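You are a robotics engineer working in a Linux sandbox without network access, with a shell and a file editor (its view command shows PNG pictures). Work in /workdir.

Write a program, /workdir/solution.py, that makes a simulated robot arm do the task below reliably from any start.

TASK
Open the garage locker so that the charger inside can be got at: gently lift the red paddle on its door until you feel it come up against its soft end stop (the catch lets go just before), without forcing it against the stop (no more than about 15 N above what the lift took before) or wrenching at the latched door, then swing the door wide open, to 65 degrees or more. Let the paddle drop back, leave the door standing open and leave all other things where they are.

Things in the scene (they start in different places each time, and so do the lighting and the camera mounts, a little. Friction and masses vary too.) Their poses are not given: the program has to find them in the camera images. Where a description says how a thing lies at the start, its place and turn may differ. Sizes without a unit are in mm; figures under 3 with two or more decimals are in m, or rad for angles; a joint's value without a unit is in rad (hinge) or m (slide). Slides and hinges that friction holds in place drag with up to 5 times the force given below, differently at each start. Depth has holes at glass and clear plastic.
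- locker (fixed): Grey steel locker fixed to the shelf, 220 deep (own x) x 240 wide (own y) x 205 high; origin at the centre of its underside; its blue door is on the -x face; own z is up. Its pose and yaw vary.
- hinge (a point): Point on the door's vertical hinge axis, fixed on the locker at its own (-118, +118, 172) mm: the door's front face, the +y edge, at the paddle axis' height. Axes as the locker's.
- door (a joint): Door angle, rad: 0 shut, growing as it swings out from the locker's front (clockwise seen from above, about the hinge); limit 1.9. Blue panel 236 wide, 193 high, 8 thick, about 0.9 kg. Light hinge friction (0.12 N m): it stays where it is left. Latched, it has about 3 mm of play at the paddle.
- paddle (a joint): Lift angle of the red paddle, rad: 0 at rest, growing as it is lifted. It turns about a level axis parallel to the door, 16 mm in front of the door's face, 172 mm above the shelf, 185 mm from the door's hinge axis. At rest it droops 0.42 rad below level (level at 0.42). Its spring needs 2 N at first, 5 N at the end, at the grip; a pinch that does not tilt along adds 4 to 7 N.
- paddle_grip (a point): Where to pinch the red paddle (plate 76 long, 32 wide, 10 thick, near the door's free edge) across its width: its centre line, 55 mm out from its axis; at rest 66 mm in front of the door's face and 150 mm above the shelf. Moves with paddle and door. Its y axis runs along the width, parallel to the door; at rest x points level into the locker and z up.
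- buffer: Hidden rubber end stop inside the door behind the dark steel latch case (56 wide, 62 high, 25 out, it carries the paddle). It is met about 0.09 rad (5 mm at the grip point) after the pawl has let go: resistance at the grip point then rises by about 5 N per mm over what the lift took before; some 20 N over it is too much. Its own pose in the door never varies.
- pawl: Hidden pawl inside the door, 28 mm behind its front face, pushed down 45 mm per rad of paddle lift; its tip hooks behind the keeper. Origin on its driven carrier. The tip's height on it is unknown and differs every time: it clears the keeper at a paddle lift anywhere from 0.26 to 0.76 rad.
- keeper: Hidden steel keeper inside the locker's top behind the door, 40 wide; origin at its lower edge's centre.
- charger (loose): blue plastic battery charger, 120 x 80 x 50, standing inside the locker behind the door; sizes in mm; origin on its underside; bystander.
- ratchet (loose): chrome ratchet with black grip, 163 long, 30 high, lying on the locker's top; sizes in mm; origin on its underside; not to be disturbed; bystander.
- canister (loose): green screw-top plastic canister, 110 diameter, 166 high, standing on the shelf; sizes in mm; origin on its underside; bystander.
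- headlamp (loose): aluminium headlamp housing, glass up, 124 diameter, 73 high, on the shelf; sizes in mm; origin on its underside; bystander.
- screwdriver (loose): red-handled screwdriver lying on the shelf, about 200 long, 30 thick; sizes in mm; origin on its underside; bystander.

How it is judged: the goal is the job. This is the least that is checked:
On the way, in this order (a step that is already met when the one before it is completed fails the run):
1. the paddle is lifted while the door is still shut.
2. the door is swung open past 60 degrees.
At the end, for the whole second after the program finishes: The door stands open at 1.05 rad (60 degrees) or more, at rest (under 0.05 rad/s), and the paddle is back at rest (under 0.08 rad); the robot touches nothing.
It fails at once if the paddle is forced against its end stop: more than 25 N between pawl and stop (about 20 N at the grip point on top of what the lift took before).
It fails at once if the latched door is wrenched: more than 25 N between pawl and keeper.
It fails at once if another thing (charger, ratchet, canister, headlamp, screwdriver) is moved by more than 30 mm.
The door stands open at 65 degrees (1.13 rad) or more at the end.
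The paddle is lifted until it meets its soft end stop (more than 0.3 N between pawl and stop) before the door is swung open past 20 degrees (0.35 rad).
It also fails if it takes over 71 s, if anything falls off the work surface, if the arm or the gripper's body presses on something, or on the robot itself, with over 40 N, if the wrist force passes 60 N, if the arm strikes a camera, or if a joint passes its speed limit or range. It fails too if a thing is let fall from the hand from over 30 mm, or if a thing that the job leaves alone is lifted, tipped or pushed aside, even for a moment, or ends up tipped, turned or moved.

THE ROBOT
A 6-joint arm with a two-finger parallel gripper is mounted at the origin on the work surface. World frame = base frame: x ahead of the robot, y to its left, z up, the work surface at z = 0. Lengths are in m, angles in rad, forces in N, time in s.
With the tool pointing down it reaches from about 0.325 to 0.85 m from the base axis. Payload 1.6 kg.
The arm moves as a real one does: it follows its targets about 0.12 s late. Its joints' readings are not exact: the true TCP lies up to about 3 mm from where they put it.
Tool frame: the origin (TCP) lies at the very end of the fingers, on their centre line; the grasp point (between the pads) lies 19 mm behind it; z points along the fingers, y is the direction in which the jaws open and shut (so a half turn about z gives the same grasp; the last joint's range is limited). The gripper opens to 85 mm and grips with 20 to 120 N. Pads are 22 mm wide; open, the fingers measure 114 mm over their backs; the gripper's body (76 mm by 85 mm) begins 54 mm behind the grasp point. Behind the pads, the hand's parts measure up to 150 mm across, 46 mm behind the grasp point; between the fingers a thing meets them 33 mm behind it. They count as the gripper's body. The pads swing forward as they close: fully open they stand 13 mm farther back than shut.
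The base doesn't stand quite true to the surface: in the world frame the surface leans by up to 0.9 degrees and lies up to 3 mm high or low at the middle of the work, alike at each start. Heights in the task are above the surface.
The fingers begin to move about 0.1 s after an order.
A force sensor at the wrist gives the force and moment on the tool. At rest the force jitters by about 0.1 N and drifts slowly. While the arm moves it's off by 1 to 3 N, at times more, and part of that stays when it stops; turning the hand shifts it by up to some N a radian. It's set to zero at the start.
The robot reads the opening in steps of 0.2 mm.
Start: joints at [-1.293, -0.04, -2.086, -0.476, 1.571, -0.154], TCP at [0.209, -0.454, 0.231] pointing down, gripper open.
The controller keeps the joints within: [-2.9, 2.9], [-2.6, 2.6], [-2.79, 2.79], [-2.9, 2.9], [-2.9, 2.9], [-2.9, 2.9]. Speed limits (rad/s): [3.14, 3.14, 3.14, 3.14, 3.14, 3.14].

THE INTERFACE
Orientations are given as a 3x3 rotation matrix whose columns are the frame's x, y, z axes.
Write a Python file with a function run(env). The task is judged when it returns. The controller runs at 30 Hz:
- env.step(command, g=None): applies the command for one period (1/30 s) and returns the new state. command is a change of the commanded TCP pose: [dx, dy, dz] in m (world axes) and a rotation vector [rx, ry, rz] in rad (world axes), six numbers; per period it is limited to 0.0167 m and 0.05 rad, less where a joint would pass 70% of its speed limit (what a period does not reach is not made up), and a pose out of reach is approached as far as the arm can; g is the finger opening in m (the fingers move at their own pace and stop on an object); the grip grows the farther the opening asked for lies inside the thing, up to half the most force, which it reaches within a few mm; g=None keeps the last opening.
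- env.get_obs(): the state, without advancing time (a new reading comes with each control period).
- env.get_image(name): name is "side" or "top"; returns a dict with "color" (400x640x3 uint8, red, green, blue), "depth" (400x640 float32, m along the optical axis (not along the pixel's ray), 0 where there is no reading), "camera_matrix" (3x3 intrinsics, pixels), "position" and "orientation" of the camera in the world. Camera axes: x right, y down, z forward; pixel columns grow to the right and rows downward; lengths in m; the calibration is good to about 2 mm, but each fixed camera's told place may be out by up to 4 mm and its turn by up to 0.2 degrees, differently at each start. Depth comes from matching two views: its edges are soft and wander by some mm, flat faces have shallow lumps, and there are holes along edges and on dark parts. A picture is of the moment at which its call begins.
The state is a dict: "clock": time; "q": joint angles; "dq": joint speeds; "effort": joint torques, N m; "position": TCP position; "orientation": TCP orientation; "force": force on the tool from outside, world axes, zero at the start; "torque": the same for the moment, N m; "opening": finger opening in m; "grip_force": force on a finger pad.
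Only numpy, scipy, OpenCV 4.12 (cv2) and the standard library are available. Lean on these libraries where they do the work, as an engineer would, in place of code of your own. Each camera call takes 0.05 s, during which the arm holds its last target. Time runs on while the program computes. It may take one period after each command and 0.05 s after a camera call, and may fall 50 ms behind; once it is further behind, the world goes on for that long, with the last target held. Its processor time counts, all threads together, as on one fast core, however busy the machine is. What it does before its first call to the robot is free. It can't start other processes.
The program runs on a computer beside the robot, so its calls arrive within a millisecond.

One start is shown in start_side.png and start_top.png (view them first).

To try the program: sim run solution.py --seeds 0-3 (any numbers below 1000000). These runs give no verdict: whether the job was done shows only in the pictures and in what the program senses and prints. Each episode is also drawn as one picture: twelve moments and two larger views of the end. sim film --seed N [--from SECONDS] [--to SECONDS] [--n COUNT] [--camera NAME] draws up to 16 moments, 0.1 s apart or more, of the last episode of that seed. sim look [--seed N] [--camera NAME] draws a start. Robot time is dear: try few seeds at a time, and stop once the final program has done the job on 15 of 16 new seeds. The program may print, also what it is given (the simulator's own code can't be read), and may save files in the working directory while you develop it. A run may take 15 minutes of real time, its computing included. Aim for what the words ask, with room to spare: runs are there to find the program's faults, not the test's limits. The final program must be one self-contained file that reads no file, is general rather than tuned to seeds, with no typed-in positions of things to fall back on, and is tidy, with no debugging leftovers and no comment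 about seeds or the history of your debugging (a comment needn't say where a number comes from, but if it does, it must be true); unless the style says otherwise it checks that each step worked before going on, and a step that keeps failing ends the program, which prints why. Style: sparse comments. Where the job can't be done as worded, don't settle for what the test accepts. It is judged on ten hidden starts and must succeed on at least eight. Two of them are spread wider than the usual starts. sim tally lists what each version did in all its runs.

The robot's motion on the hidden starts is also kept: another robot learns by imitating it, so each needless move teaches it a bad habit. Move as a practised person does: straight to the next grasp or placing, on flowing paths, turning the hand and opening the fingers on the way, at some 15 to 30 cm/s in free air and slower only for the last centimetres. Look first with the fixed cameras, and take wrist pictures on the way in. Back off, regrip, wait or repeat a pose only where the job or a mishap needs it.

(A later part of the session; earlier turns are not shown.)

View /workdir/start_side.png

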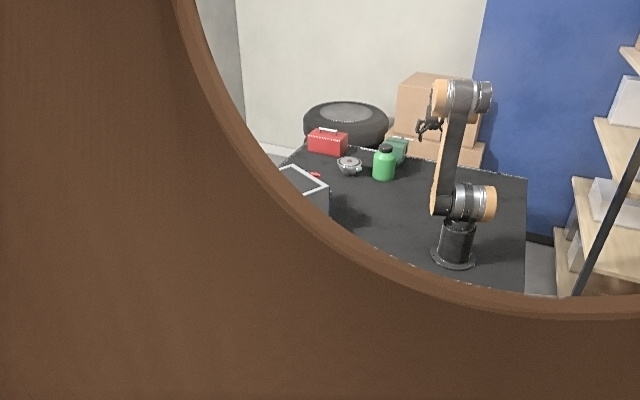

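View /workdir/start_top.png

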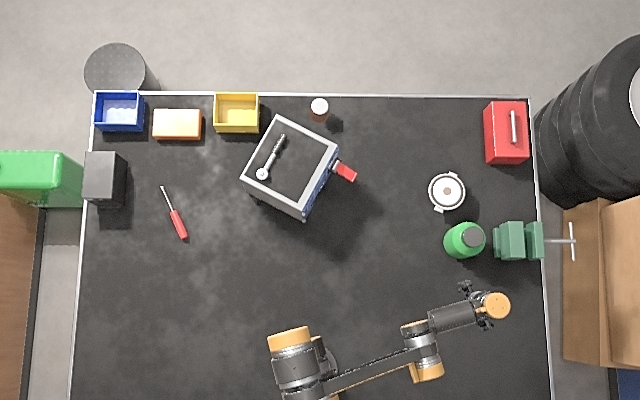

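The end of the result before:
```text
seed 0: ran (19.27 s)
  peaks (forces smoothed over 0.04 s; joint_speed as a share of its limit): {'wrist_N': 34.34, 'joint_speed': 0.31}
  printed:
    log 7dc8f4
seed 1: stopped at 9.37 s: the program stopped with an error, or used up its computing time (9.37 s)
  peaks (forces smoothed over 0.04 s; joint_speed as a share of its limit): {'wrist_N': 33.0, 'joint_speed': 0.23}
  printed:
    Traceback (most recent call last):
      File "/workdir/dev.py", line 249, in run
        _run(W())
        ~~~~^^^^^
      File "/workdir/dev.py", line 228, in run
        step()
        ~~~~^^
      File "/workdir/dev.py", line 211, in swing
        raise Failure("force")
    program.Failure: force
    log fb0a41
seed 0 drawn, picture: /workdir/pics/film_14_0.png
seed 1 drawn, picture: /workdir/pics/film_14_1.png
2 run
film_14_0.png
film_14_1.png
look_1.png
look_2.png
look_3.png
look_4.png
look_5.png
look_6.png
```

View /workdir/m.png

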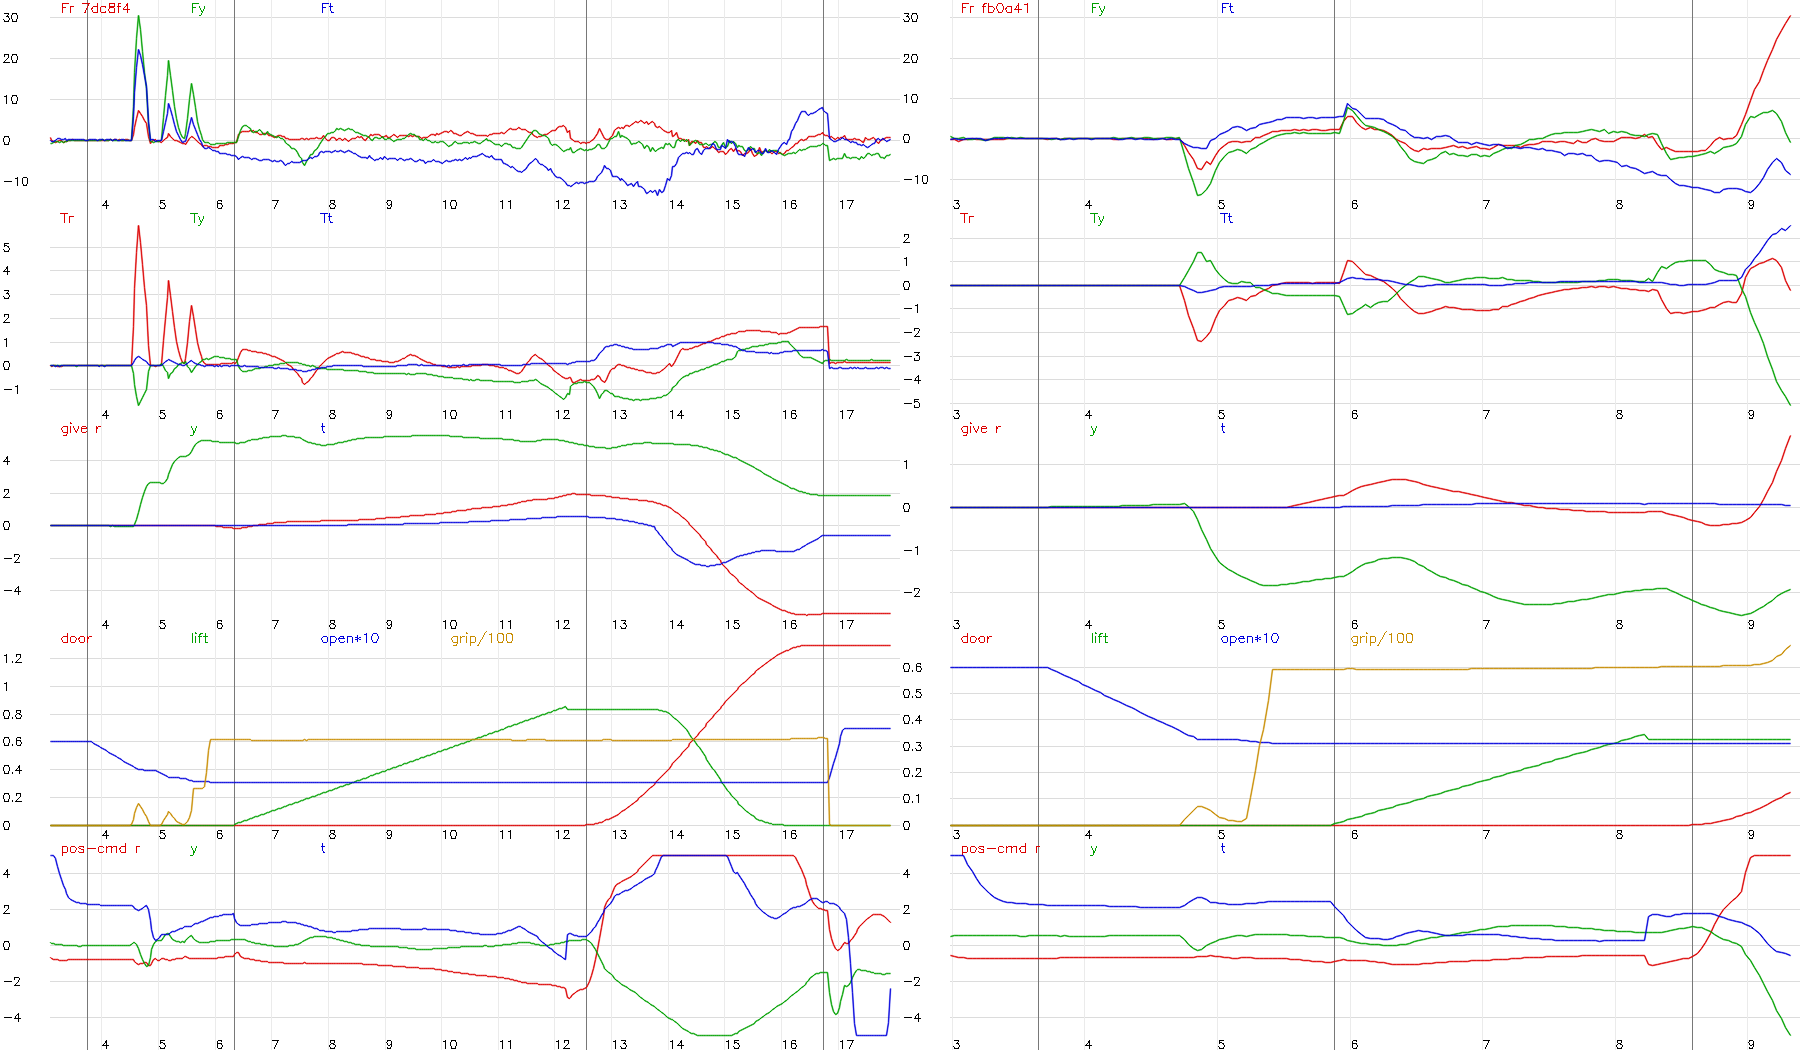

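View /workdir/pics/film_14_0.png

```bash
cd /workdir; cat > a.py <<'E'
import pickle,sys,numpy as np
from perc import *
np.set_printoptions(precision=2,suppress=True,linewidth=200)
for h in sys.argv[1:]:
    L,_=pickle.load(open(f'data/log_{h}.pkl','rb'))
    k=[i for i,l in enumerate(L) if l['phase']!='approach'][0]
    z=np.mean([l['force'] for l in L[k:k+10]],0);tz=np.mean([l['torque'] for l in L[k:k+10]],0)
    print(h,z,tz)
    for i,l in enumerate(L):
        if i%(6 if i<k else 3) and not (l['phase']=='pinch' and abs(l['force']-z).max()>3): continue
        R=l['orientation'];F=l['force']-z*(i>k);T=l['torque']-tz*(i>k)
        print(f"{l['clock']:.2f} {l['phase'][:5]} L{l['lift']:.3f} g{l['g'] or 0:.4f} o{l['opening']:.4f} gf{l['grip_force']:.0f}",'Ftool',F@R,'Ttool',T@R,'dp',(l['position']-l['cmd'])@l['frame']*1e3,'dR',rotvec(R@l['cmdR'].T)@l['frame']*1e3)
        if l['door']>.3:break
E
python3 a.py 7dc8f4 fb0a41 > o.txt; head -c 29000 o.txt
```

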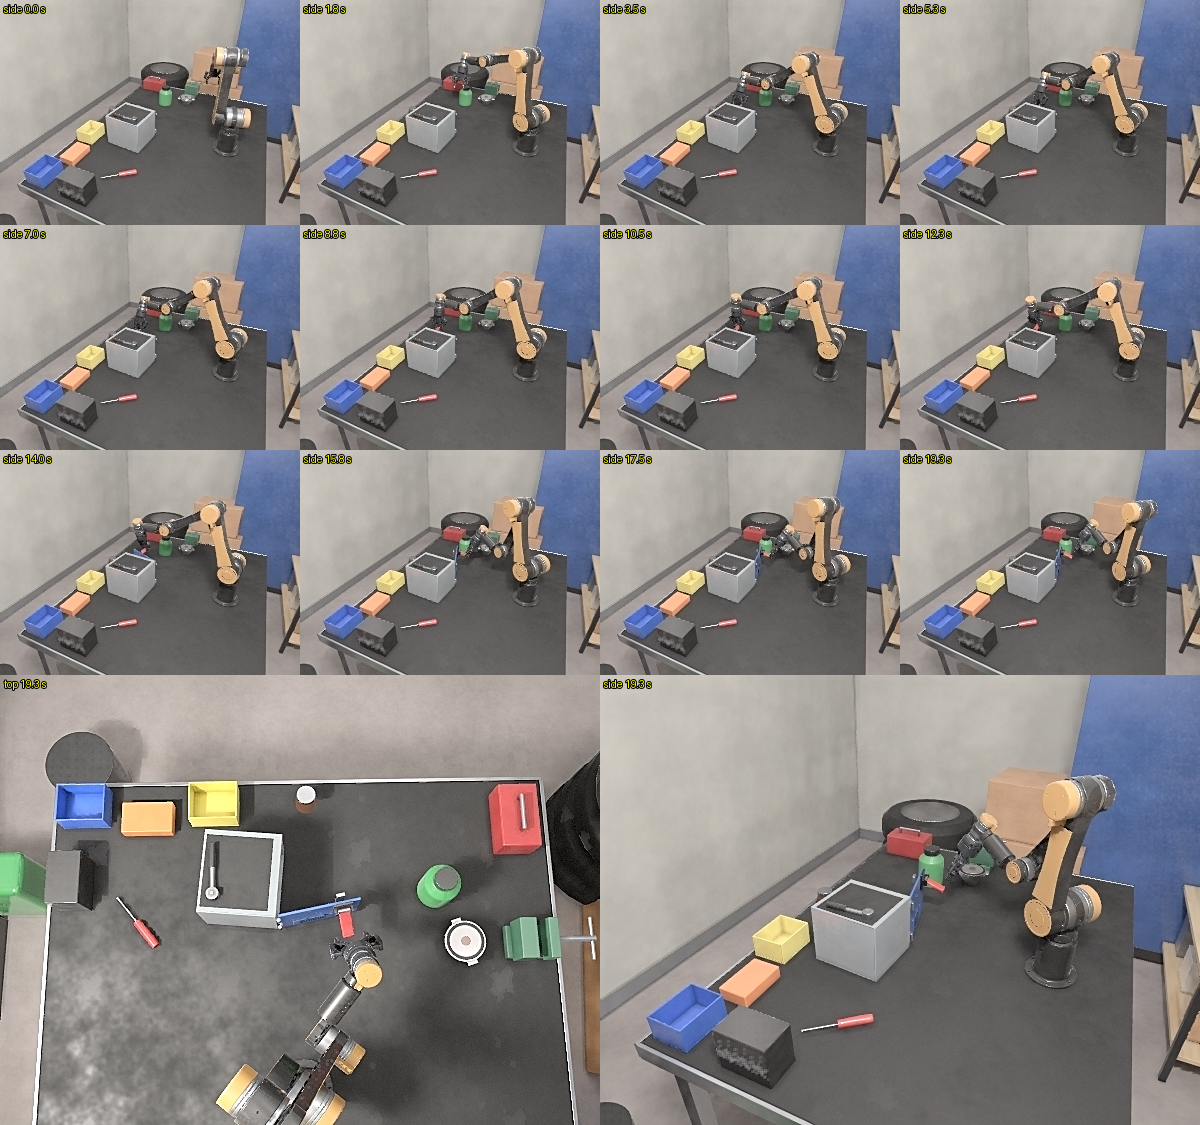

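```text
7dc8f4 [ 1.17 -0.8   1.28] [-0.33 -0.01 -0.02]
0.08 appro L0.000 g0.0600 o0.0853 gf0 Ftool [ 0.13  0.11 -0.06] Ttool [-0.  0.  0.] dp [-0.29  0.25  0.07] dR [-0.    0.01  0.  ]
0.28 appro L0.000 g0.0600 o0.0686 gf0 Ftool [1.29 0.94 0.16] Ttool [-0.06  0.01  0.02] dp [-9.73  8.56  4.38] dR [-1.    6.05 -2.09]
0.48 appro L0.000 g0.0600 o0.0600 gf0 Ftool [ 0.3   0.21 -0.18] Ttool [-0.04 -0.   -0.01] dp [-17.18  15.24   6.49] dR [-0.04 12.19  6.16]
0.68 appro L0.000 g0.0600 o0.0600 gf0 Ftool [-1.44  1.76 -0.05] Ttool [-0.03  0.01  0.01] dp [-22.17  21.47   6.36] dR [ 3.78 21.31 19.15]
0.88 appro L0.000 g0.0600 o0.0600 gf0 Ftool [0.51 1.41 0.38] Ttool [-0.03  0.06 -0.01] dp [-25.2   25.44   8.98] dR [ 5.31 37.33 34.78]
1.08 appro L0.000 g0.0600 o0.0600 gf0 Ftool [-1.51 -0.39 -0.86] Ttool [-0.02  0.1   0.  ] dp [-26.04  27.25  11.16] dR [ 6.8  49.89 47.9 ]
1.28 appro L0.000 g0.0600 o0.0600 gf0 Ftool [-0.41  0.84 -1.03] Ttool [ 0.    0.15 -0.01] dp [-25.7   27.79  12.7 ] dR [ 8.1  54.52 53.15]
1.48 appro L0.000 g0.0600 o0.0600 gf0 Ftool [-0.51 -1.64 -1.57] Ttool [ 0.03  0.22 -0.01] dp [-24.41  27.09  14.24] dR [ 8.13 51.19 48.97]
1.68 appro L0.000 g0.0600 o0.0600 gf0 Ftool [ 0.51 -0.84 -0.92] Ttool [ 0.04  0.27 -0.  ] dp [-21.95  25.54  15.26] dR [ 9.14 40.16 37.13]
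1.88 appro L0.000 g0.0600 o0.0600 gf0 Ftool [ 0.51 -2.1  -1.19] Ttool [ 0.06  0.3  -0.01] dp [-18.68  22.12  16.87] dR [ 7.58 27.28 22.73]
2.08 appro L0.000 g0.0600 o0.0600 gf0 Ftool [ 0.06 -1.45 -1.5 ] Ttool [ 0.07  0.31 -0.01] dp [-14.38  17.38  18.48] dR [ 5.81 14.55  8.85]
2.28 appro L0.000 g0.0600 o0.0600 gf0 Ftool [-1.53 -2.62 -1.31] Ttool [ 0.08  0.29 -0.01] dp [-9.09 11.43 19.29] dR [4.59 6.27 0.1 ]
2.48 appro L0.000 g0.0600 o0.0600 gf0 Ftool [ 0.31 -1.44 -1.32] Ttool [0.09 0.32 0.  ] dp [-3.65  4.55 19.26] dR [1.42 6.26 0.83]
2.68 appro L0.000 g0.0600 o0.0600 gf0 Ftool [ 0.29 -1.48 -0.75] Ttool [0.07 0.33 0.  ] dp [-0.77  1.57 15.11] dR [1.83 6.1  0.52]
2.88 appro L0.000 g0.0600 o0.0600 gf0 Ftool [ 0.46 -1.86 -1.73] Ttool [ 0.07  0.33 -0.02] dp [-0.11  0.42 10.5 ] dR [1.25 5.58 0.3 ]
3.08 appro L0.000 g0.0600 o0.0600 gf0 Ftool [-0.62 -2.07 -1.26] Ttool [0.06 0.34 0.  ] dp [-0.68  0.11  6.34] dR [ 1.07  5.02 -0.8 ]
3.28 appro L0.000 g0.0600 o0.0600 gf0 Ftool [ 0.02 -1.6  -1.6 ] Ttool [ 0.07  0.33 -0.01] dp [-0.84  0.    3.64] dR [ 0.82  4.81 -1.16]
3.48 appro L0.000 g0.0000 o0.0600 gf0 Ftool [-0.12 -1.23 -1.54] Ttool [ 0.05  0.33 -0.01] dp [-0.82 -0.05  2.45] dR [ 0.66  4.74 -1.17]
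3.68 appro L0.000 g0.0000 o0.0600 gf0 Ftool [-0.1  -1.25 -1.48] Ttool [ 0.06  0.33 -0.  ] dp [-0.81 -0.05  2.29] dR [ 0.65  4.7  -1.13]
3.78 pinch L0.000 g0.0583 o0.0600 gf0 Ftool [ 0.13 -0.   -0.08] Ttool [0. 0. 0.] dp [-0.8  -0.04  2.26] dR [ 0.7   4.69 -1.13]
3.88 pinch L0.000 g0.0559 o0.0585 gf0 Ftool [ 0.04 -0.04 -0.06] Ttool [ 0.01  0.01 -0.01] dp [-0.79 -0.03  2.24] dR [ 0.74  4.68 -1.12]
3.98 pinch L0.000 g0.0534 o0.0559 gf0 Ftool [-0.02 -0.   -0.08] Ttool [ 0.   -0.   -0.01] dp [-0.79 -0.02  2.22] dR [ 0.76  4.68 -1.12]
4.08 pinch L0.000 g0.0510 o0.0535 gf0 Ftool [ 0.01  0.04 -0.03] Ttool [-0. -0.  0.] dp [-0.79 -0.02  2.21] dR [ 0.79  4.67 -1.12]
4.18 pinch L0.000 g0.0485 o0.0511 gf0 Ftool [0.01 0.   0.02] Ttool [0. 0. 0.] dp [-0.79 -0.02  2.2 ] dR [ 0.79  4.67 -1.12]
4.28 pinch L0.000 g0.0461 o0.0486 gf0 Ftool [-0.02 -0.08  0.09] Ttool [ 0.   -0.01 -0.01] dp [-0.79 -0.01  2.2 ] dR [ 0.79  4.67 -1.12]
4.38 pinch L0.000 g0.0436 o0.0462 gf0 Ftool [ 0.01 -0.05 -0.01] Ttool [ 0.    0.01 -0.  ] dp [-0.79 -0.    2.2 ] dR [ 0.79  4.67 -1.12]
4.48 pinch L0.000 g0.0412 o0.0438 gf0 Ftool [-0.1  -0.    0.04] Ttool [ 0.01 -0.   -0.01] dp [-0.79 -0.    2.21] dR [ 0.79  4.68 -1.12]
4.55 pinch L0.000 g0.0395 o0.0422 gf4 Ftool [-1.98  8.33 -5.65] Ttool [-1.64 -0.33 -0.  ] dp [-0.83  0.12  2.13] dR [0.92 4.63 0.13]
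4.58 pinch L0.000 g0.0395 o0.0414 gf8 Ftool [ -4.02  16.66 -11.3 ] Ttool [-3.26 -0.77  0.01] dp [-0.94  0.13  2.05] dR [ 1.32  4.52 -1.9 ]
4.62 pinch L0.000 g0.0395 o0.0407 gf12 Ftool [ -6.71  25.01 -17.26] Ttool [-4.8  -1.27  0.03] dp [-1.01  0.01  1.96] dR [ 1.51  3.98 -2.34]
4.65 pinch L0.000 g0.0395 o0.0400 gf15 Ftool [ -8.77  30.66 -21.53] Ttool [-5.95 -1.64  0.05] dp [-1.07 -0.18  1.91] dR [ 1.8   3.48 -2.79]
4.68 pinch L0.000 g0.0395 o0.0398 gf14 Ftool [ -7.96  27.16 -20.05] Ttool [-5.22 -1.5   0.04] dp [-1.04 -0.54  1.99] dR [ 1.72  3.24 -2.93]
4.72 pinch L0.000 g0.0395 o0.0398 gf11 Ftool [ -7.13  21.77 -17.9 ] Ttool [-4.26 -1.33  0.04] dp [-1.02 -0.82  2.05] dR [ 1.67  3.23 -2.97]
4.75 pinch L0.000 g0.0395 o0.0397 gf8 Ftool [ -6.01  16.71 -15.39] Ttool [-3.31 -1.16  0.04] dp [-0.99 -1.03  2.14] dR [ 1.42  2.98 -3.06]
4.78 pinch L0.000 g0.0395 o0.0397 gf6 Ftool [ -4.98  12.74 -12.75] Ttool [-2.56 -0.97  0.03] dp [-0.95 -1.18  2.22] dR [ 0.87  2.66 -3.05]
4.82 pinch L0.000 g0.0395 o0.0397 gf2 Ftool [-1.28  4.02 -4.29] Ttool [-0.84 -0.25 -0.01] dp [-1.11 -1.12  2.  ] dR [ 1.03  3.28 -3.  ]
4.88 pinch L0.000 g0.0385 o0.0395 gf0 Ftool [ 0.36 -0.37 -0.19] Ttool [ 0.01  0.02 -0.  ] dp [-1.04 -0.28  0.85] dR [ 2.82  2.95 -3.2 ]
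4.98 pinch L0.000 g0.0363 o0.0386 gf0 Ftool [ 0.24 -0.37  0.21] Ttool [ 0.01  0.02 -0.  ] dp [-0.86  0.24  0.3 ] dR [ 3.63  2.81 -3.06]
5.08 pinch L0.000 g0.0339 o0.0364 gf3 Ftool [-0.13  5.61 -1.93] Ttool [-1.08 -0.05 -0.02] dp [-0.74  0.43  0.57] dR [3.27 3.87 0.66]
5.12 pinch L0.000 g0.0339 o0.0357 gf5 Ftool [-0.84 10.99 -4.07] Ttool [-2.01 -0.19 -0.02] dp [-0.78  0.57  0.59] dR [3.48 4.   0.5 ]
5.15 pinch L0.000 g0.0339 o0.0351 gf8 Ftool [-1.19 15.97 -6.37] Ttool [-2.9  -0.3  -0.01] dp [-0.82  0.63  0.59] dR [3.73 4.31 0.41]
5.18 pinch L0.000 g0.0339 o0.0342 gf10 Ftool [-2.29 19.54 -8.77] Ttool [-3.61 -0.53 -0.01] dp [-0.86  0.66  0.6 ] dR [4.09 4.35 0.13]
5.22 pinch L0.000 g0.0339 o0.0342 gf8 Ftool [-1.45 15.93 -7.15] Ttool [-2.98 -0.32 -0.02] dp [-0.83  0.47  0.67] dR [4.06 4.38 0.11]
5.25 pinch L0.000 g0.0339 o0.0340 gf6 Ftool [-0.92 12.31 -5.5 ] Ttool [-2.29 -0.27 -0.02] dp [-0.82  0.33  0.73] dR [4.   4.33 0.08]
5.28 pinch L0.000 g0.0339 o0.0340 gf4 Ftool [-0.29  8.3  -3.84] Ttool [-1.59 -0.1  -0.03] dp [-0.79  0.24  0.77] dR [3.96 4.34 0.23]
5.32 pinch L0.000 g0.0339 o0.0340 gf3 Ftool [-0.04  5.3  -1.93] Ttool [-1.03 -0.07 -0.02] dp [-0.78  0.2   0.83] dR [3.81 4.32 0.29]
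5.35 pinch L0.000 g0.0339 o0.0340 gf2 Ftool [ 0.24  3.24 -1.21] Ttool [-0.63  0.06 -0.03] dp [-0.76  0.17  0.87] dR [3.54 4.4  0.48]
5.38 pinch L0.000 g0.0336 o0.0339 gf1 Ftool [ 0.47  1.69 -0.21] Ttool [-0.34  0.08 -0.01] dp [-0.75  0.16  0.9 ] dR [3.26 4.44 0.6 ]
5.48 pinch L0.000 g0.0316 o0.0337 gf1 Ftool [1.08 1.61 0.2 ] Ttool [-0.31  0.17 -0.03] dp [-0.66  0.25  1.03] dR [2.8  4.56 0.81]
5.52 pinch L0.000 g0.0310 o0.0332 gf3 Ftool [ 0.23  5.36 -1.39] Ttool [-0.98 -0.01 -0.02] dp [-0.69  0.38  1.03] dR [2.94 4.52 0.65]
5.55 pinch L0.000 g0.0310 o0.0325 gf5 Ftool [-0.65 10.05 -3.54] Ttool [-1.88 -0.12 -0.02] dp [-0.73  0.5   1.03] dR [3.13 4.51 0.46]
5.58 pinch L0.000 g0.0310 o0.0318 gf10 Ftool [-1.27 13.78 -5.4 ] Ttool [-2.54 -0.28 -0.04] dp [-0.76  0.55  1.03] dR [3.29 4.48 0.26]
5.62 pinch L0.000 g0.0310 o0.0316 gf26 Ftool [-0.87 11.09 -3.57] Ttool [-2.07 -0.15 -0.  ] dp [-0.76  0.38  1.16] dR [3.13 4.5  0.22]
5.65 pinch L0.000 g0.0310 o0.0315 gf26 Ftool [-0.29  8.   -2.53] Ttool [-1.52 -0.04 -0.  ] dp [-0.75  0.26  1.19] dR [ 3.11  4.5  -0.04]
5.68 pinch L0.000 g0.0310 o0.0315 gf26 Ftool [ 0.13  4.71 -1.38] Ttool [-0.98  0.04  0.01] dp [-0.75  0.19  1.22] dR [ 3.11  4.48 -0.57]
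5.78 pinch L0.000 g0.0299 o0.0315 gf26 Ftool [1.53 0.21 1.34] Ttool [-0.2   0.26  0.01] dp [-0.73  0.14  1.3 ] dR [ 2.62  4.62 -1.39]
5.88 pinch L0.000 g0.0276 o0.0311 gf54 Ftool [ 1.51 -0.63  1.86] Ttool [-0.06  0.28  0.01] dp [-0.74  0.16  1.46] dR [ 2.17  4.72 -1.53]
5.98 pinch L0.000 g0.0260 o0.0310 gf62 Ftool [ 1.85 -0.92  2.45] Ttool [-0.02  0.39  0.01] dp [-0.74  0.21  1.58] dR [ 2.02  4.79 -1.6 ]
6.02 pinch L0.000 g0.0000 o0.0310 gf62 Ftool [ 1.85 -0.9   2.69] Ttool [-0.03  0.39  0.  ] dp [-0.72  0.23  1.59] dR [ 2.    4.8  -1.61]
6.05 pinch L0.000 g0.0000 o0.0310 gf62 Ftool [ 2.03 -0.89  2.68] Ttool [-0.03  0.41  0.01] dp [-0.71  0.23  1.61] dR [ 1.97  4.81 -1.6 ]
6.08 pinch L0.000 g0.0000 o0.0310 gf62 Ftool [ 1.55 -0.81  3.09] Ttool [-0.06  0.34  0.01] dp [-0.69  0.24  1.63] dR [ 1.94  4.78 -1.63]
6.12 pinch L0.000 g0.0000 o0.0310 gf62 Ftool [ 1.55 -0.73  3.18] Ttool [-0.07  0.36  0.02] dp [-0.68  0.25  1.65] dR [ 1.91  4.79 -1.63]
6.15 pinch L0.000 g0.0000 o0.0310 gf62 Ftool [ 1.47 -0.78  3.25] Ttool [-0.08  0.33  0.01] dp [-0.67  0.25  1.67] dR [ 1.89  4.79 -1.63]
6.18 pinch L0.000 g0.0000 o0.0310 gf62 Ftool [ 1.32 -0.67  3.26] Ttool [-0.07  0.31  0.01] dp [-0.65  0.26  1.68] dR [ 1.86  4.78 -1.6 ]
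6.22 pinch L0.000 g0.0000 o0.0310 gf62 Ftool [ 1.32 -0.65  3.35] Ttool [-0.09  0.32  0.01] dp [-0.65  0.27  1.69] dR [ 1.86  4.78 -1.59]
6.25 pinch L0.000 g0.0000 o0.0310 gf62 Ftool [ 1.13 -0.6   3.49] Ttool [-0.09  0.3   0.02] dp [-0.64  0.27  1.71] dR [ 1.83  4.78 -1.59]
6.28 pinch L0.000 g0.0000 o0.0310 gf62 Ftool [ 1.07 -0.43  3.66] Ttool [-0.1   0.27  0.01] dp [-0.63  0.28  1.71] dR [ 1.82  4.77 -1.57]
6.32 pinch L0.000 g0.0000 o0.0310 gf62 Ftool [ 0.96 -0.59  3.64] Ttool [-0.12  0.27  0.01] dp [-0.62  0.28  1.72] dR [ 1.8   4.77 -1.57]
6.38 raise L0.010 g0.0000 o0.0310 gf61 Ftool [ 0.97 -0.59  4.06] Ttool [-0.12  0.27  0.  ] dp [-0.42  0.29  1.26] dR [ 1.74 -4.82 -1.55]
6.48 raise L0.024 g0.0000 o0.0310 gf61 Ftool [-1.91  3.35  4.23] Ttool [-0.67 -0.24  0.08] dp [-0.71  0.31  1.08] dR [  1.75 -11.39  -1.87]
6.58 raise L0.039 g0.0000 o0.0310 gf61 Ftool [-1.72  3.16  4.59] Ttool [-0.64 -0.21  0.08] dp [-0.77  0.21  1.09] dR [  1.63 -12.19  -1.8 ]
6.68 raise L0.053 g0.0000 o0.0310 gf61 Ftool [-1.87  1.92  4.74] Ttool [-0.6  -0.16  0.1 ] dp [-0.83  0.13  1.13] dR [  1.44 -12.    -1.68]
6.78 raise L0.068 g0.0000 o0.0310 gf61 Ftool [-1.04  2.54  5.03] Ttool [-0.55 -0.1   0.11] dp [-0.89  0.06  1.17] dR [  1.25 -11.6   -1.57]
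6.88 raise L0.082 g0.0000 o0.0310 gf61 Ftool [-1.36  1.52  4.83] Ttool [-0.48 -0.04  0.1 ] dp [-0.92  0.01  1.21] dR [  1.09 -11.32  -1.5 ]
6.98 raise L0.097 g0.0000 o0.0310 gf61 Ftool [-0.79  1.39  5.2 ] Ttool [-0.41  0.02  0.12] dp [-0.96 -0.04  1.24] dR [  0.95 -11.14  -1.45]
7.08 raise L0.112 g0.0000 o0.0310 gf61 Ftool [-0.49  0.72  5.43] Ttool [-0.32  0.05  0.12] dp [-0.97 -0.08  1.27] dR [  0.81 -11.02  -1.4 ]
7.18 raise L0.126 g0.0000 o0.0310 gf61 Ftool [-0.59  0.33  5.44] Ttool [-0.21  0.09  0.12] dp [-1.   -0.09  1.28] dR [  0.7  -10.98  -1.37]
7.28 raise L0.141 g0.0000 o0.0310 gf61 Ftool [ 0.15 -1.04  5.82] Ttool [-0.04  0.12  0.13] dp [-1.01 -0.07  1.28] dR [  0.59 -10.99  -1.36]
7.38 raise L0.155 g0.0000 o0.0310 gf61 Ftool [ 0.23 -2.05  5.41] Ttool [0.16 0.13 0.14] dp [-1.01 -0.01  1.25] dR [  0.48 -11.07  -1.37]
7.48 raise L0.170 g0.0000 o0.0310 gf61 Ftool [ 0.16 -3.84  5.46] Ttool [0.48 0.1  0.15] dp [-1.    0.09  1.18] dR [  0.41 -11.22  -1.39]
7.58 raise L0.184 g0.0000 o0.0310 gf61 Ftool [ 0.13 -6.09  5.12] Ttool [0.82 0.06 0.18] dp [-1.    0.27  1.08] dR [  0.38 -11.41  -1.43]
7.68 raise L0.199 g0.0000 o0.0310 gf61 Ftool [-0.   -3.56  4.28] Ttool [ 0.57 -0.02  0.14] dp [-1.   0.4  1. ] dR [  0.82 -11.39  -1.37]
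7.78 raise L0.213 g0.0000 o0.0310 gf62 Ftool [-0.42 -2.17  4.16] Ttool [ 0.24 -0.07  0.11] dp [-1.01  0.46  0.89] dR [  1.36 -11.34  -1.33]
7.88 raise L0.228 g0.0000 o0.0310 gf62 Ftool [-0.3  -0.21  2.81] Ttool [-0.05 -0.1   0.07] dp [-1.02  0.47  0.81] dR [  1.71 -11.3   -1.28]
7.98 raise L0.242 g0.0000 o0.0310 gf62 Ftool [0.29 1.64 2.82] Ttool [-0.29 -0.14  0.06] dp [-1.03  0.44  0.75] dR [  1.9  -11.27  -1.24]
8.08 raise L0.257 g0.0000 o0.0310 gf62 Ftool [-0.42  1.95  2.82] Ttool [-0.44 -0.16  0.05] dp [-1.02  0.37  0.72] dR [  1.93 -11.24  -1.19]
8.18 raise L0.272 g0.0000 o0.0310 gf62 Ftool [-0.22  2.63  2.88] Ttool [-0.53 -0.17  0.03] dp [-1.03  0.28  0.73] dR [  1.84 -11.23  -1.15]
8.28 raise L0.286 g0.0000 o0.0310 gf62 Ftool [-0.13  2.5   3.1 ] Ttool [-0.56 -0.19  0.04] dp [-1.03  0.19  0.75] dR [  1.69 -11.22  -1.11]
8.38 raise L0.301 g0.0000 o0.0310 gf62 Ftool [-0.06  2.69  2.94] Ttool [-0.54 -0.2   0.05] dp [-1.03  0.11  0.78] dR [  1.5  -11.23  -1.08]
8.48 raise L0.315 g0.0000 o0.0310 gf62 Ftool [-0.16  1.91  3.31] Ttool [-0.47 -0.22  0.05] dp [-1.04  0.04  0.81] dR [  1.29 -11.25  -1.05]
8.58 raise L0.330 g0.0000 o0.0310 gf62 Ftool [-0.48  1.46  4.4 ] Ttool [-0.39 -0.23  0.04] dp [-1.05 -0.01  0.85] dR [  1.1  -11.26  -1.02]
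8.68 raise L0.344 g0.0000 o0.0310 gf62 Ftool [-0.25  1.05  4.54] Ttool [-0.33 -0.26  0.05] dp [-1.06 -0.05  0.88] dR [  0.94 -11.28  -1.  ]
8.78 raise L0.359 g0.0000 o0.0310 gf62 Ftool [-0.89 -0.09  4.51] Ttool [-0.24 -0.31  0.05] dp [-1.08 -0.06  0.9 ] dR [  0.82 -11.31  -0.98]
8.88 raise L0.373 g0.0000 o0.0310 gf61 Ftool [-0.99  0.48  4.87] Ttool [-0.21 -0.33  0.05] dp [-1.12 -0.07  0.91] dR [  0.74 -11.31  -0.97]
8.98 raise L0.388 g0.0000 o0.0310 gf61 Ftool [-0.58  0.31  4.19] Ttool [-0.16 -0.33  0.06] dp [-1.15 -0.09  0.92] dR [  0.69 -11.36  -0.98]
9.08 raise L0.402 g0.0000 o0.0310 gf61 Ftool [-0.38  0.55  4.5 ] Ttool [-0.14 -0.34  0.05] dp [-1.16 -0.1   0.91] dR [  0.61 -11.54  -1.02]
9.18 raise L0.417 g0.0000 o0.0310 gf61 Ftool [-0.71 -0.04  4.64] Ttool [-0.15 -0.32  0.03] dp [-1.18 -0.11  0.9 ] dR [  0.5  -11.74  -1.07]
9.28 raise L0.432 g0.0000 o0.0310 gf61 Ftool [-0.72  0.33  4.62] Ttool [-0.24 -0.34  0.01] dp [-1.2  -0.12  0.89] dR [  0.33 -11.86  -1.1 ]
9.38 raise L0.446 g0.0000 o0.0310 gf61 Ftool [-0.8   0.95  4.91] Ttool [-0.37 -0.35  0.  ] dp [-1.22 -0.15  0.87] dR [  0.1  -11.89  -1.1 ]
9.48 raise L0.461 g0.0000 o0.0310 gf61 Ftool [-0.54  1.38  4.8 ] Ttool [-0.44 -0.35  0.01] dp [-1.25 -0.21  0.86] dR [ -0.11 -11.86  -1.12]
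9.58 raise L0.475 g0.0000 o0.0310 gf61 Ftool [-0.6   0.85  4.99] Ttool [-0.32 -0.34  0.  ] dp [-1.27 -0.23  0.88] dR [ -0.04 -11.98  -1.18]
9.68 raise L0.490 g0.0000 o0.0310 gf61 Ftool [-0.17  0.07  5.08] Ttool [-0.2  -0.31 -0.01] dp [-1.28 -0.23  0.89] dR [  0.01 -12.12  -1.23]
9.78 raise L0.504 g0.0000 o0.0310 gf61 Ftool [-0.6  -0.1   5.38] Ttool [-0.11 -0.36 -0.  ] dp [-1.3  -0.23  0.89] dR [  0.06 -12.12  -1.24]
9.88 raise L0.519 g0.0000 o0.0310 gf61 Ftool [-0.7  -0.34  5.35] Ttool [-0.04 -0.42  0.01] dp [-1.34 -0.21  0.89] dR [  0.09 -11.9   -1.18]
9.98 raise L0.533 g0.0000 o0.0310 gf61 Ftool [-1.15 -0.24  5.49] Ttool [ 0.01 -0.45  0.01] dp [-1.38 -0.19  0.87] dR [  0.14 -11.73  -1.14]
10.08 raise L0.548 g0.0000 o0.0310 gf61 Ftool [-1.75 -1.02  5.23] Ttool [ 0.06 -0.51  0.01] dp [-1.43 -0.18  0.85] dR [  0.19 -11.6   -1.12]
10.18 raise L0.562 g0.0000 o0.0310 gf61 Ftool [-1.64 -1.    5.18] Ttool [ 0.08 -0.52 -0.02] dp [-1.49 -0.14  0.81] dR [  0.25 -11.49  -1.11]
10.28 raise L0.577 g0.0000 o0.0310 gf62 Ftool [-0.91 -0.8   5.03] Ttool [ 0.06 -0.53 -0.  ] dp [-1.54 -0.12  0.77] dR [  0.33 -11.39  -1.11]
10.38 raise L0.592 g0.0000 o0.0310 gf62 Ftool [-1.32 -0.56  4.85] Ttool [ 0.04 -0.58 -0.04] dp [-1.57 -0.1   0.73] dR [  0.38 -11.33  -1.13]
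10.48 raise L0.606 g0.0000 o0.0310 gf62 Ftool [-1.52 -0.87  4.48] Ttool [ 0.02 -0.6  -0.03] dp [-1.62 -0.09  0.68] dR [  0.45 -11.29  -1.13]
10.58 raise L0.621 g0.0000 o0.0310 gf62 Ftool [-1.13 -0.36  4.05] Ttool [-0.   -0.61 -0.04] dp [-1.66 -0.07  0.64] dR [  0.5  -11.23  -1.13]
10.68 raise L0.635 g0.0000 o0.0310 gf62 Ftool [-1.01 -0.67  3.61] Ttool [-0.01 -0.6  -0.03] dp [-1.68 -0.06  0.6 ] dR [  0.54 -11.19  -1.06]
10.78 raise L0.650 g0.0000 o0.0310 gf62 Ftool [-0.78  0.39  4.01] Ttool [-0.04 -0.62 -0.04] dp [-1.71 -0.05  0.58] dR [  0.55 -11.18  -1.01]
10.88 raise L0.664 g0.0000 o0.0310 gf62 Ftool [-1.19 -0.21  3.93] Ttool [-0.02 -0.64 -0.04] dp [-1.74 -0.06  0.58] dR [  0.51 -11.18  -1.01]
10.98 raise L0.679 g0.0000 o0.0310 gf62 Ftool [-1.27 -0.9   4.86] Ttool [ 0.04 -0.65 -0.04] dp [-1.78 -0.03  0.62] dR [  0.43 -11.18  -1.04]
11.08 raise L0.693 g0.0000 o0.0310 gf62 Ftool [-1.29 -0.95  5.84] Ttool [ 0.1  -0.66 -0.03] dp [-1.83  0.    0.69] dR [  0.32 -11.18  -1.01]
11.18 raise L0.708 g0.0000 o0.0310 gf61 Ftool [-2.03 -1.14  6.51] Ttool [ 0.18 -0.67 -0.04] dp [-1.88  0.04  0.79] dR [  0.2  -11.2   -0.99]
11.28 raise L0.722 g0.0000 o0.0310 gf61 Ftool [-2.05 -1.64  7.11] Ttool [ 0.28 -0.7  -0.04] dp [-1.96  0.09  0.92] dR [  0.03 -11.23  -1.12]
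11.38 raise L0.737 g0.0000 o0.0310 gf61 Ftool [-2.24 -1.94  7.81] Ttool [ 0.3  -0.72 -0.05] dp [-2.05  0.14  1.04] dR [ -0.11 -11.2   -1.15]
11.48 raise L0.752 g0.0000 o0.0310 gf61 Ftool [-1.95 -0.24  7.25] Ttool [ 0.   -0.66 -0.05] dp [-2.11  0.15  0.84] dR [  0.12 -11.03  -0.75]
11.58 raise L0.766 g0.0000 o0.0310 gf62 Ftool [-1.35  1.72  5.58] Ttool [-0.34 -0.62 -0.06] dp [-2.15  0.1   0.64] dR [  0.34 -10.9   -0.34]
11.68 raise L0.781 g0.0000 o0.0310 gf62 Ftool [-0.14  2.04  5.11] Ttool [-0.41 -0.61 -0.04] dp [-2.16  0.02  0.45] dR [  0.53 -10.87  -0.2 ]
11.78 raise L0.795 g0.0000 o0.0310 gf61 Ftool [-0.67  1.06  6.13] Ttool [-0.25 -0.78 -0.08] dp [-2.17 -0.01  0.15] dR [  0.9  -11.4   -0.65]
11.88 raise L0.810 g0.0000 o0.0310 gf61 Ftool [-1.1   0.38  7.46] Ttool [-0.03 -0.94 -0.1 ] dp [-2.19 -0.01 -0.11] dR [  1.22 -11.71  -1.08]
11.98 raise L0.824 g0.0000 o0.0310 gf61 Ftool [-1.71 -1.05  8.21] Ttool [ 0.19 -1.11 -0.11] dp [-2.24  0.04 -0.35] dR [  1.53 -11.93  -1.4 ]
12.08 raise L0.839 g0.0000 o0.0310 gf61 Ftool [-2.47 -1.85  9.33] Ttool [ 0.38 -1.29 -0.14] dp [-2.31  0.1  -0.59] dR [  1.91 -12.1   -1.65]
12.18 raise L0.853 g0.0000 o0.0310 gf61 Ftool [-2.21 -2.49 10.68] Ttool [ 0.53 -1.33 -0.13] dp [-2.39  0.19 -0.78] dR [  2.21 -11.83  -1.74]
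12.28 raise L0.833 g0.0000 o0.0310 gf61 Ftool [ 0.21 -1.88 11.3 ] Ttool [ 0.48 -0.9  -0.14] dp [-2.93  0.24  0.62] dR [ 2.19 13.72 -1.62]
12.38 raise L0.833 g0.0000 o0.0310 gf61 Ftool [ 1.09 -2.39 10.29] Ttool [ 0.65 -0.73 -0.21] dp [-2.57  0.25  0.5 ] dR [ 2.42  9.05 -1.31]
12.48 raise L0.833 g0.0000 o0.0310 gf61 Ftool [ 1.3  -2.36 10.21] Ttool [ 0.62 -0.7  -0.23] dp [-2.45  0.28  0.49] dR [ 2.39  7.73 -1.1 ]
12.58 swing L0.833 g0.0000 o0.0310 gf61 Ftool [ 1.32 -2.4  10.25] Ttool [ 0.61 -0.71 -0.22] dp [-2.24  0.27  0.55] dR [ 1.97  7.45 -0.1 ]
12.68 swing L0.833 g0.0000 o0.0310 gf61 Ftool [ 0.57 -2.07 10.02] Ttool [ 0.57 -0.86 -0.26] dp [-1.29 -0.07  0.9 ] dR [-0.09  6.65  4.69]
12.78 swing L0.833 g0.0000 o0.0310 gf61 Ftool [-2.36 -1.11  8.5 ] Ttool [ 0.44 -1.37 -0.55] dp [ 0.38 -0.71  1.42] dR [-3.26  4.54 10.24]
12.88 swing L0.833 g0.0000 o0.0310 gf62 Ftool [-0.03 -1.84  6.32] Ttool [ 0.65 -1.04 -0.83] dp [ 2.09 -1.31  1.96] dR [-6.1   4.76 15.92]
12.98 swing L0.833 g0.0000 o0.0310 gf61 Ftool [-0.24  0.41  7.44] Ttool [ 0.16 -1.16 -0.84] dp [ 2.66 -1.6   2.3 ] dR [-7.24  4.96 19.43]
13.08 swing L0.833 g0.0000 o0.0310 gf61 Ftool [-2.18  0.92  9.16] Ttool [-0.05 -1.31 -0.89] dp [ 3.35 -1.97  2.81] dR [-8.58  4.45 23.02]
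13.18 swing L0.833 g0.0000 o0.0310 gf61 Ftool [-2.54  1.3   9.55] Ttool [-0.04 -1.37 -0.81] dp [ 3.51 -2.18  2.91] dR [-9.76  4.41 25.38]
13.28 swing L0.833 g0.0000 o0.0310 gf61 Ftool [-2.8   0.45 11.37] Ttool [ 0.05 -1.39 -0.74] dp [ 3.68 -2.39  3.05] dR [-11.05   4.4   27.68]
13.38 swing L0.833 g0.0000 o0.0310 gf61 Ftool [-3.21 -0.74 11.68] Ttool [ 0.13 -1.45 -0.7 ] dp [ 3.91 -2.59  3.22] dR [-12.29   4.45  30.07]
13.48 swing L0.833 g0.0000 o0.0310 gf61 Ftool [-3.44 -0.15 11.62] Ttool [ 0.19 -1.44 -0.67] dp [ 4.19 -2.82  3.41] dR [-13.49   4.53  32.53]
13.58 swing L0.833 g0.0000 o0.0310 gf61 Ftool [-3.04 -1.84 12.4 ] Ttool [ 0.26 -1.42 -0.68] dp [ 4.51 -3.06  3.62] dR [-14.65   4.66  34.93]
13.68 swing L0.833 g0.0000 o0.0310 gf61 Ftool [-3.26 -2.73 12.53] Ttool [ 0.31 -1.4  -0.71] dp [ 4.84 -3.28  3.82] dR [-15.73   4.78  37.15]
13.78 swing L0.833 g0.0000 o0.0310 gf61 Ftool [-2.37 -2.58 12.48] Ttool [ 0.34 -1.38 -0.74] dp [ 5.16 -3.49  4.14] dR [-16.72   5.08  39.22]
fb0a41 [-0.13 -0.42 -1.31] [-0.3  -0.08 -0.  ]
0.08 appro L0.000 g0.0600 o0.0853 gf0 Ftool [-0.07  0.02  0.08] Ttool [ 0.   -0.01  0.  ] dp [-0.19  0.35  0.01] dR [-0.  0.  0.]
0.28 appro L0.000 g0.0600 o0.0686 gf0 Ftool [ 0.32  0.16 -0.28] Ttool [-0.04  0.    0.  ] dp [-6.2  12.07  2.54] dR [ 0.35  5.56 -3.41]
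0.48 appro L0.000 g0.0600 o0.0600 gf0 Ftool [-0.68 -0.35 -0.7 ] Ttool [-0.03  0.02  0.01] dp [-10.6   21.42   3.28] dR [ 0.64 12.95  0.81]
0.68 appro L0.000 g0.0600 o0.0600 gf0 Ftool [-0.63  0.28  1.22] Ttool [-0.02  0.01 -0.  ] dp [-12.83  29.1    2.18] dR [ 2.02 23.33  6.37]
0.88 appro L0.000 g0.0600 o0.0600 gf0 Ftool [-0.2   0.8   0.12] Ttool [-0.02  0.03  0.  ] dp [-13.7   34.22   4.61] dR [ 2.11 41.66 12.58]
1.08 appro L0.000 g0.0600 o0.0600 gf0 Ftool [-0.68  1.46 -0.41] Ttool [-0.01  0.1   0.01] dp [-13.91  36.76   6.1 ] dR [ 2.66 53.29 17.27]
1.28 appro L0.000 g0.0600 o0.0600 gf0 Ftool [-0.25 -0.57 -0.07] Ttool [-0.01  0.15  0.01] dp [-12.96  36.66   7.57] dR [ 3.65 56.75 19.82]
1.48 appro L0.000 g0.0600 o0.0600 gf0 Ftool [-0.02 -0.67 -0.03] Ttool [-0.01  0.23 -0.  ] dp [-11.93  35.35   9.45] dR [ 3.85 51.45 17.66]
1.68 appro L0.000 g0.0600 o0.0600 gf0 Ftool [0.57 0.69 0.76] Ttool [0.01 0.25 0.  ] dp [-10.49  32.28  11.61] dR [ 3.76 39.69 12.97]
1.88 appro L0.000 g0.0600 o0.0600 gf0 Ftool [-0.74  0.37 -0.41] Ttool [0.03 0.3  0.01] dp [-8.68 27.44 14.24] dR [ 3.38 25.29  7.39]
2.08 appro L0.000 g0.0600 o0.0600 gf0 Ftool [ 0.3  -1.34  1.08] Ttool [0.03 0.3  0.  ] dp [-6.13 20.94 16.85] dR [ 4.45 10.59  1.89]
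2.28 appro L0.000 g0.0600 o0.0600 gf0 Ftool [ 0.3  -1.24 -0.38] Ttool [0.04 0.3  0.02] dp [-3.42 11.19 19.79] dR [2.26 6.28 0.83]
2.48 appro L0.000 g0.0600 o0.0600 gf0 Ftool [ 1.22 -0.59  1.31] Ttool [0.02 0.31 0.  ] dp [-0.96  3.84 17.93] dR [1.85 6.24 0.98]
2.68 appro L0.000 g0.0600 o0.0600 gf0 Ftool [1.29 0.38 0.26] Ttool [ 0.    0.31 -0.01] dp [ 0.21  1.02 13.43] dR [1.94 6.04 0.78]
2.88 appro L0.000 g0.0600 o0.0600 gf0 Ftool [0.68 0.61 1.  ] Ttool [-0.01  0.33 -0.01] dp [-0.27  0.47  8.59] dR [ 1.28  5.32 -0.16]
3.08 appro L0.000 g0.0600 o0.0600 gf0 Ftool [1.22 0.48 1.18] Ttool [ 0.    0.32 -0.  ] dp [-0.71  0.52  4.95] dR [ 0.96  4.89 -0.98]
3.28 appro L0.000 g0.0600 o0.0600 gf0 Ftool [1.07 0.07 1.03] Ttool [-0.    0.32 -0.01] dp [-0.76  0.52  2.85] dR [ 0.75  4.79 -1.16]
3.48 appro L0.000 g0.0000 o0.0600 gf0 Ftool [0.89 0.28 0.8 ] Ttool [0.01 0.31 0.01] dp [-0.75  0.5   2.31] dR [ 0.65  4.79 -1.15]
3.68 pinch L0.000 g0.0584 o0.0600 gf0 Ftool [ 0.03 -0.02 -0.08] Ttool [0.01 0.01 0.  ] dp [-0.73  0.51  2.23] dR [ 0.71  4.72 -1.13]
3.78 pinch L0.000 g0.0559 o0.0585 gf0 Ftool [-0.02  0.07  0.02] Ttool [-0.01  0.   -0.01] dp [-0.72  0.5   2.21] dR [ 0.74  4.7  -1.12]
3.88 pinch L0.000 g0.0534 o0.0559 gf0 Ftool [ 0.01 -0.07 -0.01] Ttool [ 0.01 -0.   -0.  ] dp [-0.72  0.5   2.21] dR [ 0.75  4.7  -1.11]
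3.98 pinch L0.000 g0.0510 o0.0535 gf0 Ftool [-0.14  0.    0.02] Ttool [-0.01  0.   -0.  ] dp [-0.71  0.5   2.21] dR [ 0.75  4.7  -1.11]
4.08 pinch L0.000 g0.0485 o0.0511 gf0 Ftool [-0.04  0.08 -0.06] Ttool [-0.01  0.    0.  ] dp [-0.71  0.49  2.21] dR [ 0.74  4.7  -1.1 ]
4.18 pinch L0.000 g0.0461 o0.0486 gf0 Ftool [0.04 0.09 0.01] Ttool [-0.01 -0.   -0.  ] dp [-0.71  0.52  2.16] dR [ 0.82  4.65 -1.14]
4.28 pinch L0.000 g0.0437 o0.0462 gf0 Ftool [0.03 0.11 0.16] Ttool [-0.    0.01 -0.01] dp [-0.71  0.53  2.13] dR [ 0.87  4.62 -1.16]
4.38 pinch L0.000 g0.0413 o0.0438 gf0 Ftool [-0.02  0.06  0.08] Ttool [-0.01  0.01  0.  ] dp [-0.7   0.53  2.11] dR [ 0.9   4.6  -1.17]
4.48 pinch L0.000 g0.0389 o0.0414 gf0 Ftool [-0.    0.18  0.05] Ttool [-0. -0. -0.] dp [-0.71  0.53  2.1 ] dR [ 0.91  4.59 -1.18]
4.58 pinch L0.000 g0.0365 o0.0390 gf0 Ftool [-0.02  0.12  0.01] Ttool [-0. -0. -0.] dp [-0.7   0.54  2.08] dR [ 0.94  4.56 -1.19]
4.68 pinch L0.000 g0.0341 o0.0366 gf0 Ftool [-0.03  0.1   0.15] Ttool [0.   0.01 0.01] dp [-0.7   0.54  2.06] dR [ 0.97  4.55 -1.2 ]
4.75 pinch L0.000 g0.0325 o0.0349 gf2 Ftool [ 1.78 -3.86  1.11] Ttool [0.63 0.35 0.01] dp [-0.69  0.29  2.21] dR [ 0.13  4.65 -1.23]
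4.78 pinch L0.000 g0.0323 o0.0342 gf4 Ftool [ 3.5  -7.42  1.49] Ttool [1.27 0.64 0.04] dp [-0.68  0.05  2.36] dR [-0.91  4.77 -1.2 ]
4.82 pinch L0.000 g0.0323 o0.0335 gf5 Ftool [  5.32 -10.78   1.72] Ttool [1.83 1.   0.07] dp [-0.67 -0.17  2.54] dR [-2.17  4.76 -0.92]
4.85 pinch L0.000 g0.0323 o0.0327 gf7 Ftool [  7.5  -14.     1.69] Ttool [2.35 1.41 0.11] dp [-0.64 -0.33  2.66] dR [-3.46  4.45 -0.73]
4.88 pinch L0.000 g0.0323 o0.0325 gf7 Ftool [  7.84 -13.94   1.85] Ttool [2.38 1.42 0.11] dp [-0.61 -0.24  2.63] dR [-4.31  3.4  -1.02]
4.92 pinch L0.000 g0.0323 o0.0323 gf6 Ftool [  5.68 -12.68   1.91] Ttool [2.19 1.   0.08] dp [-0.62 -0.05  2.52] dR [-4.8   2.3  -1.42]
4.95 pinch L0.000 g0.0323 o0.0323 gf6 Ftool [  6.27 -11.1    0.01] Ttool [1.95 1.07 0.07] dp [-0.6   0.11  2.36] dR [-4.58  2.22 -1.52]
4.98 pinch L0.000 g0.0323 o0.0323 gf4 Ftool [ 4.11 -7.86 -0.28] Ttool [1.41 0.68 0.04] dp [-0.63  0.21  2.35] dR [-4.55  2.23 -1.53]
5.02 pinch L0.000 g0.0323 o0.0323 gf3 Ftool [ 2.6  -5.92 -1.38] Ttool [1.05 0.45 0.02] dp [-0.65  0.28  2.31] dR [-4.33  2.37 -1.53]
5.05 pinch L0.000 g0.0323 o0.0323 gf2 Ftool [ 1.53 -4.5  -1.76] Ttool [ 0.85  0.26 -0.  ] dp [-0.67  0.35  2.29] dR [-3.86  2.72 -1.49]
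5.08 pinch L0.000 g0.0322 o0.0323 gf2 Ftool [ 0.66 -3.55 -2.2 ] Ttool [ 0.66  0.14 -0.  ] dp [-0.69  0.4   2.27] dR [-3.27  3.27 -1.37]
5.12 pinch L0.000 g0.0319 o0.0323 gf2 Ftool [ 0.41 -3.18 -2.97] Ttool [ 0.59  0.08 -0.02] dp [-0.73  0.46  2.26] dR [-2.58  4.06 -0.59]
5.15 pinch L0.000 g0.0316 o0.0323 gf1 Ftool [ 0.52 -2.8  -3.08] Ttool [ 0.52  0.09 -0.01] dp [-0.75  0.52  2.27] dR [-1.79  4.77 -0.28]
5.18 pinch L0.000 g0.0312 o0.0321 gf1 Ftool [ 0.57 -2.9  -2.9 ] Ttool [ 0.54  0.15 -0.01] dp [-0.71  0.53  2.24] dR [-1.5   4.59 -0.46]
5.22 pinch L0.000 g0.0309 o0.0320 gf2 Ftool [ 0.42 -3.67 -2.21] Ttool [ 0.64  0.12 -0.02] dp [-0.7   0.49  2.29] dR [-1.52  4.36 -0.47]
5.28 pinch L0.000 g0.0302 o0.0316 gf21 Ftool [-0.57 -2.17 -2.76] Ttool [ 0.43 -0.08 -0.02] dp [-0.73  0.57  2.33] dR [-1.13  4.19 -0.07]
5.32 pinch L0.000 g0.0297 o0.0315 gf30 Ftool [-0.72 -1.41 -3.55] Ttool [ 0.29 -0.06 -0.02] dp [-0.73  0.59  2.36] dR [-0.96  4.15  0.08]
5.35 pinch L0.000 g0.0291 o0.0315 gf36 Ftool [-1.12 -0.9  -3.63] Ttool [ 0.22 -0.16 -0.01] dp [-0.73  0.6   2.37] dR [-0.79  4.11  0.17]
5.38 pinch L0.000 g0.0284 o0.0313 gf47 Ftool [-1.75 -0.25 -4.01] Ttool [ 0.11 -0.25 -0.  ] dp [-0.75  0.61  2.4 ] dR [-0.66  4.12  0.26]
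5.42 pinch L0.000 g0.0276 o0.0310 gf59 Ftool [-2.03  0.32 -4.28] Ttool [ 0.01 -0.33 -0.04] dp [-0.75  0.61  2.44] dR [-0.5   4.2   0.14]
5.45 pinch L0.000 g0.0269 o0.0310 gf59 Ftool [-2.08  0.79 -4.74] Ttool [-0.04 -0.36 -0.05] dp [-0.76  0.6   2.43] dR [-0.32  4.28 -0.01]
5.48 pinch L0.000 g0.0262 o0.0310 gf59 Ftool [-2.43  1.02 -4.77] Ttool [-0.08 -0.38 -0.06] dp [-0.76  0.58  2.42] dR [-0.18  4.32 -0.15]
5.52 pinch L0.000 g0.0260 o0.0310 gf59 Ftool [-2.48  1.23 -5.14] Ttool [-0.12 -0.41 -0.07] dp [-0.76  0.56  2.42] dR [-0.08  4.35 -0.27]
5.55 pinch L0.000 g0.0000 o0.0310 gf59 Ftool [-2.54  1.36 -5.09] Ttool [-0.13 -0.42 -0.09] dp [-0.78  0.55  2.42] dR [-0.03  4.4  -0.3 ]
5.58 pinch L0.000 g0.0000 o0.0310 gf59 Ftool [-2.69  1.4  -5.08] Ttool [-0.13 -0.44 -0.07] dp [-0.81  0.54  2.42] dR [-0.02  4.39 -0.31]
5.62 pinch L0.000 g0.0000 o0.0310 gf59 Ftool [-2.56  1.35 -5.05] Ttool [-0.12 -0.42 -0.09] dp [-0.83  0.52  2.42] dR [-0.01  4.39 -0.31]
5.65 pinch L0.000 g0.0000 o0.0310 gf59 Ftool [-2.58  1.4  -4.96] Ttool [-0.12 -0.42 -0.08] dp [-0.85  0.51  2.42] dR [-0.01  4.39 -0.3 ]
5.68 pinch L0.000 g0.0000 o0.0310 gf59 Ftool [-2.51  1.37 -5.04] Ttool [-0.13 -0.42 -0.08] dp [-0.87  0.49  2.42] dR [-0.02  4.39 -0.3 ]
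5.72 pinch L0.000 g0.0000 o0.0310 gf59 Ftool [-2.61  1.35 -5.02] Ttool [-0.11 -0.44 -0.08] dp [-0.9   0.48  2.42] dR [-0.02  4.39 -0.31]
5.75 pinch L0.000 g0.0000 o0.0310 gf59 Ftool [-2.61  1.29 -4.99] Ttool [-0.12 -0.43 -0.08] dp [-0.92  0.47  2.42] dR [-0.01  4.38 -0.3 ]
5.78 pinch L0.000 g0.0000 o0.0310 gf59 Ftool [-2.52  1.29 -5.02] Ttool [-0.11 -0.42 -0.09] dp [-0.94  0.45  2.42] dR [-0.02  4.39 -0.31]
5.82 pinch L0.000 g0.0000 o0.0310 gf59 Ftool [-2.54  1.33 -5.01] Ttool [-0.11 -0.42 -0.08] dp [-0.96  0.44  2.42] dR [-0.02  4.39 -0.3 ]
5.85 pinch L0.000 g0.0000 o0.0310 gf59 Ftool [-2.59  1.35 -5.05] Ttool [-0.12 -0.41 -0.08] dp [-0.98  0.42  2.42] dR [-0.02  4.39 -0.3 ]
5.88 raise L0.005 g0.0000 o0.0310 gf59 Ftool [-2.6   1.46 -5.  ] Ttool [-0.12 -0.42 -0.09] dp [-0.91  0.41  2.16] dR [-0.01 -0.45 -0.38]
5.98 raise L0.019 g0.0000 o0.0310 gf59 Ftool [-6.36  7.61 -8.14] Ttool [-1.07 -1.22 -0.22] dp [-0.83  0.26  1.28] dR [  0.58 -11.84  -1.29]
6.08 raise L0.034 g0.0000 o0.0310 gf59 Ftool [-3.42  4.16 -5.69] Ttool [-0.65 -0.91 -0.23] dp [-0.88  0.11  0.61] dR [  0.93 -15.35  -1.62]
6.18 raise L0.048 g0.0000 o0.0310 gf59 Ftool [-2.7   2.74 -4.84] Ttool [-0.34 -0.81 -0.21] dp [-0.94  0.02  0.35] dR [  0.4  -16.81  -1.91]
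6.28 raise L0.063 g0.0000 o0.0310 gf59 Ftool [-1.85  1.22 -3.94] Ttool [-0.07 -0.67 -0.18] dp [-1.03 -0.02  0.33] dR [  0.3  -16.5   -1.88]
6.38 raise L0.078 g0.0000 o0.0310 gf59 Ftool [ 0.49 -1.86 -2.5 ] Ttool [ 0.52 -0.15 -0.15] dp [-1.1   0.02  0.55] dR [  0.27 -14.39
```

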